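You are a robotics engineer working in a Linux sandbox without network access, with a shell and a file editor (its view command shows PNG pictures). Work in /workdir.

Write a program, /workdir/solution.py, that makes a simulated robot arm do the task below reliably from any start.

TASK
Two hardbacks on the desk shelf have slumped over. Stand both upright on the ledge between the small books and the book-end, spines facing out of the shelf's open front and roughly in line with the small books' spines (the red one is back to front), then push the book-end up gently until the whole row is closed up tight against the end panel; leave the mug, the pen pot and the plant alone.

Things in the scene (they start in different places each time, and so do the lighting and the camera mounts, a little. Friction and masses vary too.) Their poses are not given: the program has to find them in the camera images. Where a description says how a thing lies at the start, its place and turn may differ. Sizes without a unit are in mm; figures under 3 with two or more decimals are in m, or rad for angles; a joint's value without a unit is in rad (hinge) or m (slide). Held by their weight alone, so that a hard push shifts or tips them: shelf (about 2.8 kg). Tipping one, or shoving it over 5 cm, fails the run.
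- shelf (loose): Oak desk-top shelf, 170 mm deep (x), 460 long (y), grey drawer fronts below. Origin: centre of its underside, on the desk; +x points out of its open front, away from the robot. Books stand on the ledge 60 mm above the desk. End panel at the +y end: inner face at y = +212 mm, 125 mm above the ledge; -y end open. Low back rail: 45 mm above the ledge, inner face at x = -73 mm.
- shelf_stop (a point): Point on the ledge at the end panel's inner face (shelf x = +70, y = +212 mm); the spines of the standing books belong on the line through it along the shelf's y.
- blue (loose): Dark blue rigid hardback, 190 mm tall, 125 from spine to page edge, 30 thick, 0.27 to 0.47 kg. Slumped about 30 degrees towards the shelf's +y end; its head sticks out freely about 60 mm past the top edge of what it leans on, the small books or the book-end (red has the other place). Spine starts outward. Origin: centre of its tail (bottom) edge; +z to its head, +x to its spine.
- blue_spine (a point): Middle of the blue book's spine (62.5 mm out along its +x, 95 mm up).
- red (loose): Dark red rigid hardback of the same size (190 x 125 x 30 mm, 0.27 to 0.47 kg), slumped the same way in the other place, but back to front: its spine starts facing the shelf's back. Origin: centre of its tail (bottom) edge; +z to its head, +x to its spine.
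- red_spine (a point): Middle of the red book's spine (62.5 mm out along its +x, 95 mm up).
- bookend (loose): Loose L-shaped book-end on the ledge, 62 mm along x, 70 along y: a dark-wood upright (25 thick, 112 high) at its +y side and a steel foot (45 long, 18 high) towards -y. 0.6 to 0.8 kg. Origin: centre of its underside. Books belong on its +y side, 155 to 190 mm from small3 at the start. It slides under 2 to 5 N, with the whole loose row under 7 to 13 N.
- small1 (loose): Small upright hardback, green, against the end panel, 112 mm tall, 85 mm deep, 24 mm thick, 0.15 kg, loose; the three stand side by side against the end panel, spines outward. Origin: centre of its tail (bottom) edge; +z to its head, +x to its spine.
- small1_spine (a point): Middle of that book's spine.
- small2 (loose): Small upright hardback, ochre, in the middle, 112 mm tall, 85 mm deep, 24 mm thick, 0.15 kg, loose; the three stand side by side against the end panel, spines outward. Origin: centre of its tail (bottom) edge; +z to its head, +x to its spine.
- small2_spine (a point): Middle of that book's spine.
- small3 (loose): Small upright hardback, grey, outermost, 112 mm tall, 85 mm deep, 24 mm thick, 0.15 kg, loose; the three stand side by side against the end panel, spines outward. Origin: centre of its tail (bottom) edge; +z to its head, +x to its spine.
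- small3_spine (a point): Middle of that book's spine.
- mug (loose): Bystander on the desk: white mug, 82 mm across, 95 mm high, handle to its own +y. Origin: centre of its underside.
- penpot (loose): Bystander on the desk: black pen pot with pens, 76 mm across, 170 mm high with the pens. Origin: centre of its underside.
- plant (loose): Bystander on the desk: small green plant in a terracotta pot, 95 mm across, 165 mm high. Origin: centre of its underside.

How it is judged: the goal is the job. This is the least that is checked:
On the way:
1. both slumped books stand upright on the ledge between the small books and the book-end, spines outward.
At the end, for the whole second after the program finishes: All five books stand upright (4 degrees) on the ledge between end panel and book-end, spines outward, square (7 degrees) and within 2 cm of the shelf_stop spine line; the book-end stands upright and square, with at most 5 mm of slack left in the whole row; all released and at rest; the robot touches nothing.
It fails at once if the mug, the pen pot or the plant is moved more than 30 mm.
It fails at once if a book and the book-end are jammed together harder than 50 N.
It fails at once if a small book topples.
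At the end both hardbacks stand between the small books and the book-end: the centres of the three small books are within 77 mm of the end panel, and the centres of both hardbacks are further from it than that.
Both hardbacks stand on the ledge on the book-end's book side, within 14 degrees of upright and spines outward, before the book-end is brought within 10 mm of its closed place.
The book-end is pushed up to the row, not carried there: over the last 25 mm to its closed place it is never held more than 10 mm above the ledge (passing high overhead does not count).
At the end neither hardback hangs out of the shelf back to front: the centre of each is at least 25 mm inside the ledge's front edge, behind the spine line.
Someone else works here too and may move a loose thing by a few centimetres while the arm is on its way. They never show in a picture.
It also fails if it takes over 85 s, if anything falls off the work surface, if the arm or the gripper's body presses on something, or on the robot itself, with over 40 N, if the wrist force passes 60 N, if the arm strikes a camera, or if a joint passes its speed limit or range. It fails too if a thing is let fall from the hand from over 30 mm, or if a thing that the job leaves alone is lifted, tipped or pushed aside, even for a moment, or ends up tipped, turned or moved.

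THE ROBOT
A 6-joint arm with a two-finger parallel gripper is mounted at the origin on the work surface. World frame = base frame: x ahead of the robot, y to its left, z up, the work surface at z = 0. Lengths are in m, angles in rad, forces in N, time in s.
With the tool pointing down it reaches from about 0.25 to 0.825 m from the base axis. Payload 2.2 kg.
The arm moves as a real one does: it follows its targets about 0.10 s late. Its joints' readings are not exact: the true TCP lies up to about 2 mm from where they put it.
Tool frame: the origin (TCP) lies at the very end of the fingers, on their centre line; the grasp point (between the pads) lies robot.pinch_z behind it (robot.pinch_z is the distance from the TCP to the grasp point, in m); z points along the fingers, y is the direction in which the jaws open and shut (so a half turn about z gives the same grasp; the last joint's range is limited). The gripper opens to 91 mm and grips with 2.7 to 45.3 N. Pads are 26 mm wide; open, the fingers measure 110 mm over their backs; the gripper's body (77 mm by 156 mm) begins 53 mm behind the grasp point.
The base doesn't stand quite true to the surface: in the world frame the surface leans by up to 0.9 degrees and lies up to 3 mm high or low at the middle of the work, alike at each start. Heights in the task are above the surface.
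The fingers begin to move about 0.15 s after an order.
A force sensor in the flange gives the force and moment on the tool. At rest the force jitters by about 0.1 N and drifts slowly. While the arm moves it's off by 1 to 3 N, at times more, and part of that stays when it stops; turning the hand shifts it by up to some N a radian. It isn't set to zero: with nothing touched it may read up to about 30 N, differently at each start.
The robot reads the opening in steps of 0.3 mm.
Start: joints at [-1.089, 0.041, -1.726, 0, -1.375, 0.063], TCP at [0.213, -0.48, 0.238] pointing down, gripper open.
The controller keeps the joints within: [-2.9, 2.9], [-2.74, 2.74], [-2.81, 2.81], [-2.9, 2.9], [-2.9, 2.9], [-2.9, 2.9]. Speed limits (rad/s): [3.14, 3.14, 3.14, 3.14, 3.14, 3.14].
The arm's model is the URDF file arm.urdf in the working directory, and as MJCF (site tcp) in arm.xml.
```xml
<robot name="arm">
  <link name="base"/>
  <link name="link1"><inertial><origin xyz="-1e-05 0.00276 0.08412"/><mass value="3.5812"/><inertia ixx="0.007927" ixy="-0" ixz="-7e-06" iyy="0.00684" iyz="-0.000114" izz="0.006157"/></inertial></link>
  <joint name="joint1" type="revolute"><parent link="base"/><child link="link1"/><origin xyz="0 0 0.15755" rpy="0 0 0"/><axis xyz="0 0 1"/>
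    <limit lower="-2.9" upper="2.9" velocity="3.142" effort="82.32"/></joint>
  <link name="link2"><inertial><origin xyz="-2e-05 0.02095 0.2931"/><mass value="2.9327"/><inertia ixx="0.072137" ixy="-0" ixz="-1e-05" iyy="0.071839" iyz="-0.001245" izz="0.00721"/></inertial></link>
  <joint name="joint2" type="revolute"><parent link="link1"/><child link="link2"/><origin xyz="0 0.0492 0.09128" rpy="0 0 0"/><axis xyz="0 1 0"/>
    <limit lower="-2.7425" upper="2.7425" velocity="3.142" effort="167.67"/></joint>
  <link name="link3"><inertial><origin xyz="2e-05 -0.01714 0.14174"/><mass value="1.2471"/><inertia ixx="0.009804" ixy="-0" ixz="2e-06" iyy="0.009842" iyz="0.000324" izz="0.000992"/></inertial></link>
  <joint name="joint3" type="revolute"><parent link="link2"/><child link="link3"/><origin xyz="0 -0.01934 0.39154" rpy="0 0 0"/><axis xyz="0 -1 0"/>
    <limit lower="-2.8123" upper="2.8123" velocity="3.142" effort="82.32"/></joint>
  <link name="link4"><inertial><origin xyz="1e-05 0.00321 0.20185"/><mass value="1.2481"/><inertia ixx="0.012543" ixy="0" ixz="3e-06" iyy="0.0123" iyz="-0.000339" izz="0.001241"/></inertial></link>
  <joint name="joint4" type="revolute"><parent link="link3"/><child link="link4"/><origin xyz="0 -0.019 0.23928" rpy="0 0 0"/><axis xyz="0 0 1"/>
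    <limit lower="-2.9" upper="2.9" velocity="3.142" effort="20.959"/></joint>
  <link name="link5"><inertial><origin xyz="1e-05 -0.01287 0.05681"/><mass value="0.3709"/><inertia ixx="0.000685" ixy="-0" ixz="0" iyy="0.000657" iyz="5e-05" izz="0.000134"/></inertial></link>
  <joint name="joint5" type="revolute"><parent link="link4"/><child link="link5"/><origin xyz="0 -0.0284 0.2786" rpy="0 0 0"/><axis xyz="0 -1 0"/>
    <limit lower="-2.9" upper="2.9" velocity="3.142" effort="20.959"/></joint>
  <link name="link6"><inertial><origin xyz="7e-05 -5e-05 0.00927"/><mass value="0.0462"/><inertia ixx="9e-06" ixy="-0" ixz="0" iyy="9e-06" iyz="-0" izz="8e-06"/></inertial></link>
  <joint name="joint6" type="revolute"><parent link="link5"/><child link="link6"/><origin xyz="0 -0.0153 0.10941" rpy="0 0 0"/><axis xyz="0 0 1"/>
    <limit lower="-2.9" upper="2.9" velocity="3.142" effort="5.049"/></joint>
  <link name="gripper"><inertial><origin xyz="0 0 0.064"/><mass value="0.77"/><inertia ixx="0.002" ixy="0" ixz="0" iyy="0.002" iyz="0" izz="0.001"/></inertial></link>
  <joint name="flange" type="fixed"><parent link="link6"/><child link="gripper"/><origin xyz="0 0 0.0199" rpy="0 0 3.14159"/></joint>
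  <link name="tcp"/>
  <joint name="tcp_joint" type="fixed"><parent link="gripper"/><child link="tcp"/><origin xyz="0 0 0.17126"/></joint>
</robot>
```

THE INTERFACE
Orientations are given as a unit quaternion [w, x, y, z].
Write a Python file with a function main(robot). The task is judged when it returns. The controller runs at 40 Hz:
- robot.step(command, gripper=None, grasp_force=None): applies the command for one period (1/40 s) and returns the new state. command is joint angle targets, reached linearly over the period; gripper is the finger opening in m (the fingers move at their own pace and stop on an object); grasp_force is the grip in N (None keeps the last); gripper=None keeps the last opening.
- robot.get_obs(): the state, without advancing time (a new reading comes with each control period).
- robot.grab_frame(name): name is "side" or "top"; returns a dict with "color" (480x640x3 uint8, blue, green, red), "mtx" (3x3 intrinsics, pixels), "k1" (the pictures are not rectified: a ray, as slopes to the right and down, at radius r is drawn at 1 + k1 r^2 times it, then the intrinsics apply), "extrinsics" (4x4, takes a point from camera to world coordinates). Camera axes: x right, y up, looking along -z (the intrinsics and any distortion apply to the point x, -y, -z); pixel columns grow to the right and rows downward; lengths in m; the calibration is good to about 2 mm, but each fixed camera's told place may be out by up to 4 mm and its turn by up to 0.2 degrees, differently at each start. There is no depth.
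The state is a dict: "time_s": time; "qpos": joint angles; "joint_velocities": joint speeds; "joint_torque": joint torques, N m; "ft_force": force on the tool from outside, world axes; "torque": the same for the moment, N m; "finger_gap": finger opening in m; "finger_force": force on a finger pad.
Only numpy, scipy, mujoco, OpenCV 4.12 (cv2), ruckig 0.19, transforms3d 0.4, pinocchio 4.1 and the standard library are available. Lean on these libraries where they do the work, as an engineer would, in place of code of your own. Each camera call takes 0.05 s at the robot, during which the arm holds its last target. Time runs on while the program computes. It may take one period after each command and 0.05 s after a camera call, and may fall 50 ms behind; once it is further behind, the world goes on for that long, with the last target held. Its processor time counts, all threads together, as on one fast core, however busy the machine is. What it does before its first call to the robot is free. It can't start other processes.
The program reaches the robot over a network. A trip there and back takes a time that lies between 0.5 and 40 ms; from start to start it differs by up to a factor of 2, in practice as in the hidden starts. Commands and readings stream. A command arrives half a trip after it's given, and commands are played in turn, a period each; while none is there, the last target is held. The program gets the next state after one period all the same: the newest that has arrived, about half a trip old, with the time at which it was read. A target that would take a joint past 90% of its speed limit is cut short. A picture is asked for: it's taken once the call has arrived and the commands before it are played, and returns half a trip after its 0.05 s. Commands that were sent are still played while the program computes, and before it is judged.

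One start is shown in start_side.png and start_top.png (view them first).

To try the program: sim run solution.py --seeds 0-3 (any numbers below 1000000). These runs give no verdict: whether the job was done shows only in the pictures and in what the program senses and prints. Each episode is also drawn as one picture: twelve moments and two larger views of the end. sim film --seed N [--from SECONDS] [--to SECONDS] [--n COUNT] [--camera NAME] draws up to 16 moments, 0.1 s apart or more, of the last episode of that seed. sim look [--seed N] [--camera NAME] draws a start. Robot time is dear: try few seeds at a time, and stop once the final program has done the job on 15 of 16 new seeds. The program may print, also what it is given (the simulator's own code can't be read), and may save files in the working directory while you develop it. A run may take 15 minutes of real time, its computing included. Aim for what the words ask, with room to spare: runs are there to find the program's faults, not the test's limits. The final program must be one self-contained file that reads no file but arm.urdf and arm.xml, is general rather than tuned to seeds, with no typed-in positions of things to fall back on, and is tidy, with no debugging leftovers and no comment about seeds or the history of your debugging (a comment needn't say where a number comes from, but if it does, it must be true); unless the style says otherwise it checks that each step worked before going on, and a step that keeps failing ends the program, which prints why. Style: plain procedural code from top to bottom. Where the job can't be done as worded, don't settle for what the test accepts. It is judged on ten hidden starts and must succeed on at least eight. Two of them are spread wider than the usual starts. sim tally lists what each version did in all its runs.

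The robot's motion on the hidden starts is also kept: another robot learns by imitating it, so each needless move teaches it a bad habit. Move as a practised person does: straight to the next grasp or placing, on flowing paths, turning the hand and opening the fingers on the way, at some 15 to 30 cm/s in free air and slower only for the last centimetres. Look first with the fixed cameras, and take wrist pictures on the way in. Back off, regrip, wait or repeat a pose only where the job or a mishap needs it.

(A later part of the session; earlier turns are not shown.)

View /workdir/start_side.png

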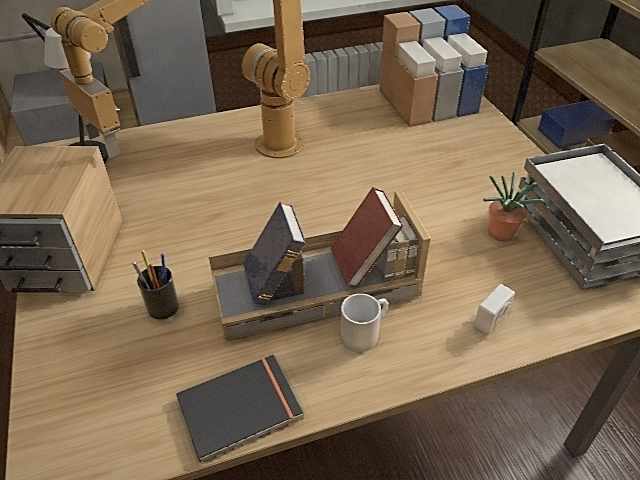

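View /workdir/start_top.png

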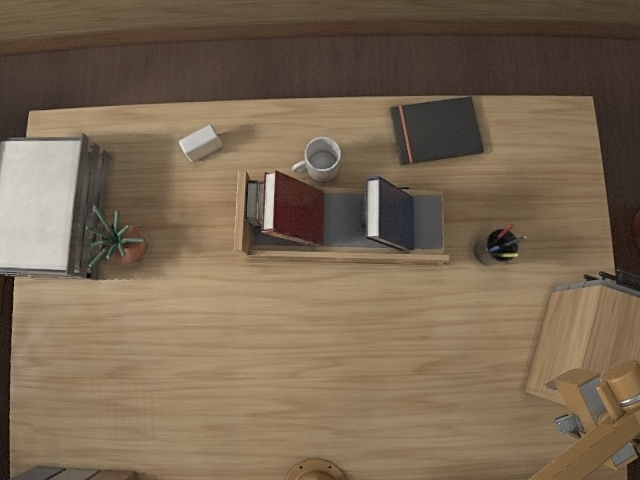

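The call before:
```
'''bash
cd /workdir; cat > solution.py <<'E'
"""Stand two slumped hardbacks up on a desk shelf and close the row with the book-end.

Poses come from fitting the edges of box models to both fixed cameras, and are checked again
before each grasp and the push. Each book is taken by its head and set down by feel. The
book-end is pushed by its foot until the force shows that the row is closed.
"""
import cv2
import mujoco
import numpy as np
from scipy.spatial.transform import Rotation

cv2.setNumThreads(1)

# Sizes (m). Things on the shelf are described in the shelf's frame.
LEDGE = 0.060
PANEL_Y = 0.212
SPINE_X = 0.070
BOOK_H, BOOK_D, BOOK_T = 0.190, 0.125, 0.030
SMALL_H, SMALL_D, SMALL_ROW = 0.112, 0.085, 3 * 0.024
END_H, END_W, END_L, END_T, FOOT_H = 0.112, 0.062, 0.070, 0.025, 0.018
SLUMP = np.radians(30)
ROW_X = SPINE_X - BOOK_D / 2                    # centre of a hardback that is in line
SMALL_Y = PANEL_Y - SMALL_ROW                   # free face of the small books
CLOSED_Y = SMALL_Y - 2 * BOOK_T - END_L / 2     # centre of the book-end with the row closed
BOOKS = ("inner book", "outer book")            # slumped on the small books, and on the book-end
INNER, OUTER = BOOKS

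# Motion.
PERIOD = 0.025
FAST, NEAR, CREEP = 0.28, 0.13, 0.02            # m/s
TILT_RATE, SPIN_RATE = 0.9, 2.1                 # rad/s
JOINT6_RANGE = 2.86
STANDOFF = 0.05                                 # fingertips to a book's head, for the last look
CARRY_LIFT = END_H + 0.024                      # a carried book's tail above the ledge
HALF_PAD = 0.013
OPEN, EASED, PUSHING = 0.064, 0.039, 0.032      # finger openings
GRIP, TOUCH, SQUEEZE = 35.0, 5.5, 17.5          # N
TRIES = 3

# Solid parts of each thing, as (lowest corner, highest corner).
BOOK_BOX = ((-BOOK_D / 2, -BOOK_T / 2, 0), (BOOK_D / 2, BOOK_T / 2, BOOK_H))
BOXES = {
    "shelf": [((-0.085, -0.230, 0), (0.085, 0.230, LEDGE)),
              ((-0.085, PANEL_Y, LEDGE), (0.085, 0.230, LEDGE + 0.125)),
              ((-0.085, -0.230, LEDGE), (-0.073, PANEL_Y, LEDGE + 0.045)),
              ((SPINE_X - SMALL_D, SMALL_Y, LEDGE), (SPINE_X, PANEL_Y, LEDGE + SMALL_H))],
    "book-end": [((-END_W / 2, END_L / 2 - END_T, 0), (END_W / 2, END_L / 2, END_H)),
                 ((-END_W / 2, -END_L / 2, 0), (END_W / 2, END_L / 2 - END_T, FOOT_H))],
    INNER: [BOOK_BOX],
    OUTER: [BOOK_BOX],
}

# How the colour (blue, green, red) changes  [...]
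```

```text
0 0.42 she[518.3,45.4,-14.0] boo[20.3,-64.4,0.0] inn[18.3,60.8,0.1,29.9] out[-3.7,-131.3,-0.6,29.7] inner book [0.9  0.9  0.92 0.86]
1 0.40 she[562.4,127.3,12.9] boo[36.6,-76.7,0.0] inn[2.9,61.6,-0.6,30.0] out[9.6,-140.8,-0.7,29.7] inner book [0.97 0.95 0.85 0.8 ]
2 0.43 she[556.0,-33.1,-11.6] boo[41.2,-73.5,0.0] inn[11.7,61.2,-0.3,30.3] out[8.2,-137.3,-0.1,29.6] outer book [0.94 0.75 0.84 0.84]
3 0.43 she[466.1,-36.8,2.4] boo[26.8,-64.2,0.0] inn[0.3,61.1,-0.6,29.8] out[8.8,-130.1,-0.5,29.3] outer book [0.83 0.71 0.94 0.88]
4 0.42 she[519.6,58.9,-12.2] boo[35.6,-57.6,0.0] inn[16.0,61.0,0.2,30.0] out[14.6,-125.1,-0.4,29.9] inner book [0.83 0.93 0.88 0.84]
5 0.44 she[508.5,146.7,-6.3] boo[37.6,-59.1,0.0] inn[1.1,61.2,-0.4,30.0] out[13.6,-127.0,0.2,30.1] outer book [0.99 0.93 0.84 0.89]
6 0.42 she[506.1,-136.3,-3.4] boo[35.9,-61.5,0.0] inn[1.8,61.4,-0.5,29.9] out[17.9,-128.3,0.0,29.7] outer book [0.9  0.92 0.85 0.94]
7 0.43 she[493.0,71.0,-7.8] boo[26.8,-69.5,0.0] inn[13.0,61.0,-0.2,29.9] out[14.8,-136.6,0.1,29.8] outer book [0.87 1.   0.87 0.85]
8 0.41 she[494.0,59.1,8.2] boo[24.7,-62.1,0.0] inn[5.9,61.0,-0.2,29.8] out[3.7,-128.3,0.0,29.4] inner book [0.89 0.91 0.86 0.88]
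9 0.42 she[491.2,-103.7,8.1] boo[33.0,-54.7,0.0] inn[9.6,60.4,-0.4,30.0] out[18.0,-124.6,-0.1,29.7] inner book [0.9  0.91 0.88 0.88]
10 0.42 she[486.2,31.9,-10.2] boo[38.4,-61.6,0.0] inn[9.0,61.0,-0.4,29.9] out[17.4,-128.5,-0.3,29.7] inner book [0.81 0.91 0.88 0.92]
11 0.42 she[481.0,45.7,-13.4] boo[27.6,-78.9,0.0] inn[6.5,60.0,-0.1,30.2] out[3.6,-146.1,-0.4,29.8] inner book [0.83 0.98 0.88 0.92]
12 0.41 she[577.3,-40.4,-9.3] boo[27.0,-71.3,0.0] inn[0.5,60.1,-0.1,30.3] out[0.0,-138.7,0.2,29.9] outer book [0.88 0.91 0.86 0.79]
13 0.42 she[488.6,51.6,-6.8] boo[30.3,-62.4,0.0] inn[2.0,61.1,-0.2,29.8] out[6.3,-129.1,-0.3,29.6] inner book [0.83 0.7  0.88 0.92]
14 0.41 she[557.3,-30.1,10.4] boo[34.7,-71.7,0.0] inn[7.4,60.9,-0.6,30.1] out[10.7,-138.1,-0.3,29.5] outer book [0.92 0.92 0.78 0.85]
15 0.45 she[459.5,-16.7,-13.0] boo[36.9,-81.3,0.0] inn[9.8,57.8,-0.0,31.1] out[21.9,-147.9,-0.3,29.6] inner book [0.85 0.91 0.86 0.95]
16 0.42 she[579.9,-6.1,-4.4] boo[35.2,-58.4,0.0] inn[11.3,58.8,-0.0,30.9] out[8.2,-125.5,-0.2,29.8] inner book [0.88 0.88 0.91 0.94]
17 0.43 she[552.1,13.8,-3.7] boo[38.8,-61.5,0.0] inn[5.7,61.5,-0.4,29.9] out[14.8,-128.2,-0.1,29.6] outer book [0.87 0.9  0.85 0.84]
18 0.44 she[476.7,-7.3,-12.0] boo[37.7,-59.2,0.0] inn[12.6,60.4,-0.2,29.9] out[19.7,-125.9,0.2,29.6] outer book [0.86 0.88 0.9  0.91]
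19 0.42 she[568.4,38.6,-12.4] boo[30.6,-64.3,0.0] inn[9.4,61.5,-0.2,29.9] out[15.6,-131.5,-0.1,29.8] inner book [0.87 0.92 0.87 0.84]
20 0.42 she[462.5,9.9,0.8] boo[18.0,-80.6,0.0] inn[16.0,61.9,-0.2,29.4] out[-6.0,-146.0,-0.4,29.1] inner book [0.84 0.83 0.92 0.85]
21 0.42 she[555.3,55.1,-11.8] boo[25.4,-61.1,0.0] inn[0.7,61.2,-0.6,30.0] out[1.4,-127.5,-0.0,29.5] outer book [0.86 0.93 0.9  0.78]
22 0.42 she[555.8,72.8,4.3] boo[25.1,-76.0,0.0] inn[8.3,61.2,-0.3,29.9] out[10.1,-143.0,0.2,29.8] outer book [0.85 0.94 0.75 0.9 ]
23 0.44 she[490.1,-10.4,-11.1] boo[28.5,-74.0,0.0] inn[6.5,61.1,-0.5,30.1] out[13.5,-141.3,0.3,29.8] outer book [0.86 0.88 0.87 0.84]
0 0 0.04 she[518.4,45.4,-13.9] boo[19.8,-63.9,-1.3] inn[18.6,60.9,0.3,30.0] out[-3.8,-131.1,-0.6,29.6] [0.89 0.88 0.91 0.88] [0.89 0.92 0.91 0.87]
0 1 0.31 she[518.3,45.3,-13.9] boo[20.0,-63.8,-1.1] inn[12.6,118.5,-0.0,-0.2] out[-3.9,-131.2,-0.6,29.7] [0.89 0.92 0.83 0.86] [0.89 0.92 0.86 0.85]
    MISS inner book [-18.  12.  -7.   0.] [ -1.  45.  -0. -14.]
    MISS outer book [29. 23.  7. -1.] [ -7. -13.   1.   5.]
0 2 0.04 she[518.3,45.5,-13.9] boo[21.1,-63.5,-1.2] inn[12.6,119.7,-0.0,-0.9] out[9.4,68.2,-0.2,0.1] [0.89 0.88 0.91 0.8 ] [0.89 0.89 0.91 0.81]
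    MISS outer book [40.  3. -8.  0.] [ 2. 28.  0.  6.]
    MISS outer book [  2. -13.   7.   0.] [ 3. 32.  0.  5.]
0 3 0.03 she[518.3,45.5,-13.9] boo[21.1,43.4,-1.9] inn[12.0,125.8,-0.3,-0.8] out[10.1,96.0,-0.2,-0.7] [0.89 0.84 0.84 0.87] [0.9  0.81 0.83 0.87]
    MISS inner book [-37.  -0.  -6.   0.] [ -0.  33.   0. -10.]
    MISS outer book [-39.   0.  -7.   0.] [4. 8. 1. 6.]
    MISS outer book [13. -0.  5.  0.] [ 4.  1.  1. -0.]
    MISS outer book [28.  0. -7.  0.] [  4. -15.   0.  13.]
1 0 0.02 she[562.4,127.2,12.9] boo[37.3,-76.5,2.4] inn[2.8,61.7,-0.5,30.1] out[9.5,-140.7,-0.8,29.7] [0.97 0.97 0.83 0.81] [0.97 0.97 0.83 0.8 ]
    MISS book-end [-49.   4.   4.] [-33.  30.  -7.]
    MISS book-end [-9. 23.  6.] [ 14. -12.  -1.]
    MISS inner book [ 15. -36.   7.   5.] [ 1. -4.  1.  1.]
    MISS outer book [ 29. -19.   1.  -4.] [ 2. -9.  1.  3.]
1 1 0.18 she[562.5,127.0,12.9] boo[37.3,-76.0,2.3] inn[7.8,124.7,-0.5,-0.7] out[9.8,-140.4,-0.4,29.7] [0.95 0.97 0.92 0.8 ] [0.95 0.97 0.95 0.82]
    MISS book-end [-32. -17.   7.] [-18.  -7.  -4.]
    MISS book-end [29. 14.  4.] [-0. -0.  5.]
1 2 0.03 she[562.3,127.2,12.9] boo[36.0,-74.9,3.2] inn[7.2,124.9,0.0,-0.8] out[9.2,70.1,-0.2,-0.5] [0.96 0.81 0.96 0.98] [0.96 0.79 0.98 0.98]
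    MISS book-end [-43.   2.   2.] [ 0.  1. -4.]
    MISS book-end [-26. -16.  -7.] [-1.  1. -4.]
    MISS book-end [ 14. -10.  -3.] [ 15. -13.  -2.]
    MISS inner book [-40.   9.  -7.   0.] [  2. -23.  -1. -10.]
1 3 0.08 she[562.2,127.2,12.9] boo[37.2,45.9,-2.7] inn[7.8,125.1,0.1,-0.4] out[9.5,96.0,0.2,-0.7] [0.96 0.64 0.97 0.95] [0.97 0.69 0.99 0.94]
    MISS book-end [32. -0.  4.] [ 2.  1. -6.]
    MISS inner book [-31.   0.  -6.   0.] [ -2. -57.  -1.   8.]
    MISS outer book [28. -0. -7.  0.] [27. -2. -1.  1.]
3 0 0.03 she[466.0,-36.8,2.5] boo[30.3,-65.2,0.6] inn[0.3,61.2,-0.6,29.9] out[8.6,-130.2,-0.6,29.3] [0.82 0.77 0.94 0.9 ] [0.81 0.79 0.95 0.91]
    MISS book-end [28. 29. -4.] [ 5.  4. -7.]
    MISS book-end [17. 42.  1.] [ 0.  2. -7.]
    MISS book-end [-46.   5.  -7.] [ -0. -21.  -2.]
    MISS inner book [-17.  20.   7.  -4.] [ 0.  5.  0. -2.]
3 1 0.07 she[466.0,-36.9,2.5] boo[30.4,-64.8,-1.4] inn[8.3,118.2,-0.0,-0.5] out[9.0,-130.3,-0.4,29.5] [0.84 0.72 0.84 0.93] [0.84 0.79 0.87 0.93]
3 2 0.02 she[466.0,-36.7,2.4] boo[31.3,-63.7,-1.0] inn[8.1,118.0,0.1,-0.5] out[13.8,62.4,0.3,-0.4] [0.84 0.85 0.92 0.86] [0.84 0.84 0.92 0.85]
3 3 0.02 she[465.8,-36.7,2.4] boo[33.2,44.5,-0.2] inn[7.4,121.9,0.2,0.3] out[14.5,94.0,-0.3,-0.3] [0.83 0.78 0.94 0.87] [0.84 0.76 0.94 0.87]
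    MISS inner book [-44.  -0.  -0.   0.] [-1.  5. -0. -1.]
    MISS inner book [-24.   0.  -5.   0.] [-0.  4. -0. -1.]
    MISS outer book [26. -0. -5.  0.] [ -4. -12.   0.  13.]
6 0 0.06 she[506.1,-136.4,-3.4] boo[38.5,-60.7,-1.4] inn[1.8,61.2,-0.4,30.0] out[17.8,-128.4,0.0,29.7] [0.89 0.83 0.81 0.95] [0.89 0.92 0.82 0.96]
6 1 0.11 she[505.9,-136.4,-3.3] boo[39.0,-61.9,0.7] inn[7.7,119.4,-0.1,-0.7] out[18.0,-128.3,-0.2,29.6] [0.87 0.85 0.76 0.95] [0.89 0.91 0.75 0.94]
    MISS outer book [ -7. -31.   8.   3.] [-1. -6. -0.  2.]
6 2 0.09 she[505.9,-136.3,-3.5] boo[39.5,-60.8,-1.1] inn[6.8,120.0,-0.2,-0.8] out[7.4,5.0,4.0,0.0] [0.9  0.67 0.8  0.86] [0.91 0.89 0.81 0.86]
    MISS outer book [22. 15. -8.  0.] [16. -7.  0.  2.]
6 3 0.25 she[505.9,-136.2,-3.4] boo[37.0,42.1,2.6] inn[8.2,123.4,3.6,-1.0] out[0.1,93.2,5.0,-1.3] [0.88 0.28 0.92 0.75] [0.89 0.7  0.89 0.75]
14 0 0.03 she[557.2,-30.1,10.4] boo[33.6,-71.7,2.1] inn[7.5,60.7,-0.5,30.2] out[10.7,-138.4,-0.3,29.6] [0.93 0.89 0.79 0.85] [0.93 0.92 0.79 0.84]
    MISS book-end [-18.   9.   3.] [ -0. -22.  -4.]
    MISS book-end [ -0. -21.   3.] [  1. -24.   2.]
14 1 0.03 she[557.1,-30.2,10.5] boo[33.5,-71.4,2.4] inn[8.9,118.9,0.0,-0.4] out[10.6,-138.0,-0.4,29.7] [0.94 0.89 0.96 0.84] [0.94 0.92 0.95 0.84]
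    MISS book-end [-19.   3.  -2.] [ 1. -1.  4.]
    MISS book-end [-17.  16.  -3.] [-17.  11.  -2.]
    MISS book-end [-43.  24.  -1.] [ 8. -6.  4.]
    MISS outer book [35. 21.  6.  5.] [-22.  23.   3.   2.]
    MISS outer book [-20.  -1.  -4.  -1.] [-4. -3. -4.  0.]
14 2 0.14 she[557.2,-30.1,10.4] boo[35.0,-70.6,0.4] inn[8.8,118.9,0.1,-0.5] out[6.7,-3.0,0.2,-0.2] [0.94 0.75 0.95 0.91] [0.94 0.75 0.95 0.86]
    MISS book-end [ -6. -11.  -0.] [-1. 20.  9.]
    MISS book-end [15. 18. -5.] [ 6. 43. -4.]
    MISS book-end [-33.  -5.   6.] [-38.  -3.   6.]
14 3 0.15 she[557.1,-30.1,10.4] boo[36.3,44.5,-0.1] inn[10.4,126.4,0.5,-0.9] out[6.8,95.2,0.6,-0.6] [0.92 0.68 0.9  0.89] [0.92 0.7  0.93 0.88]
40 of 240
```

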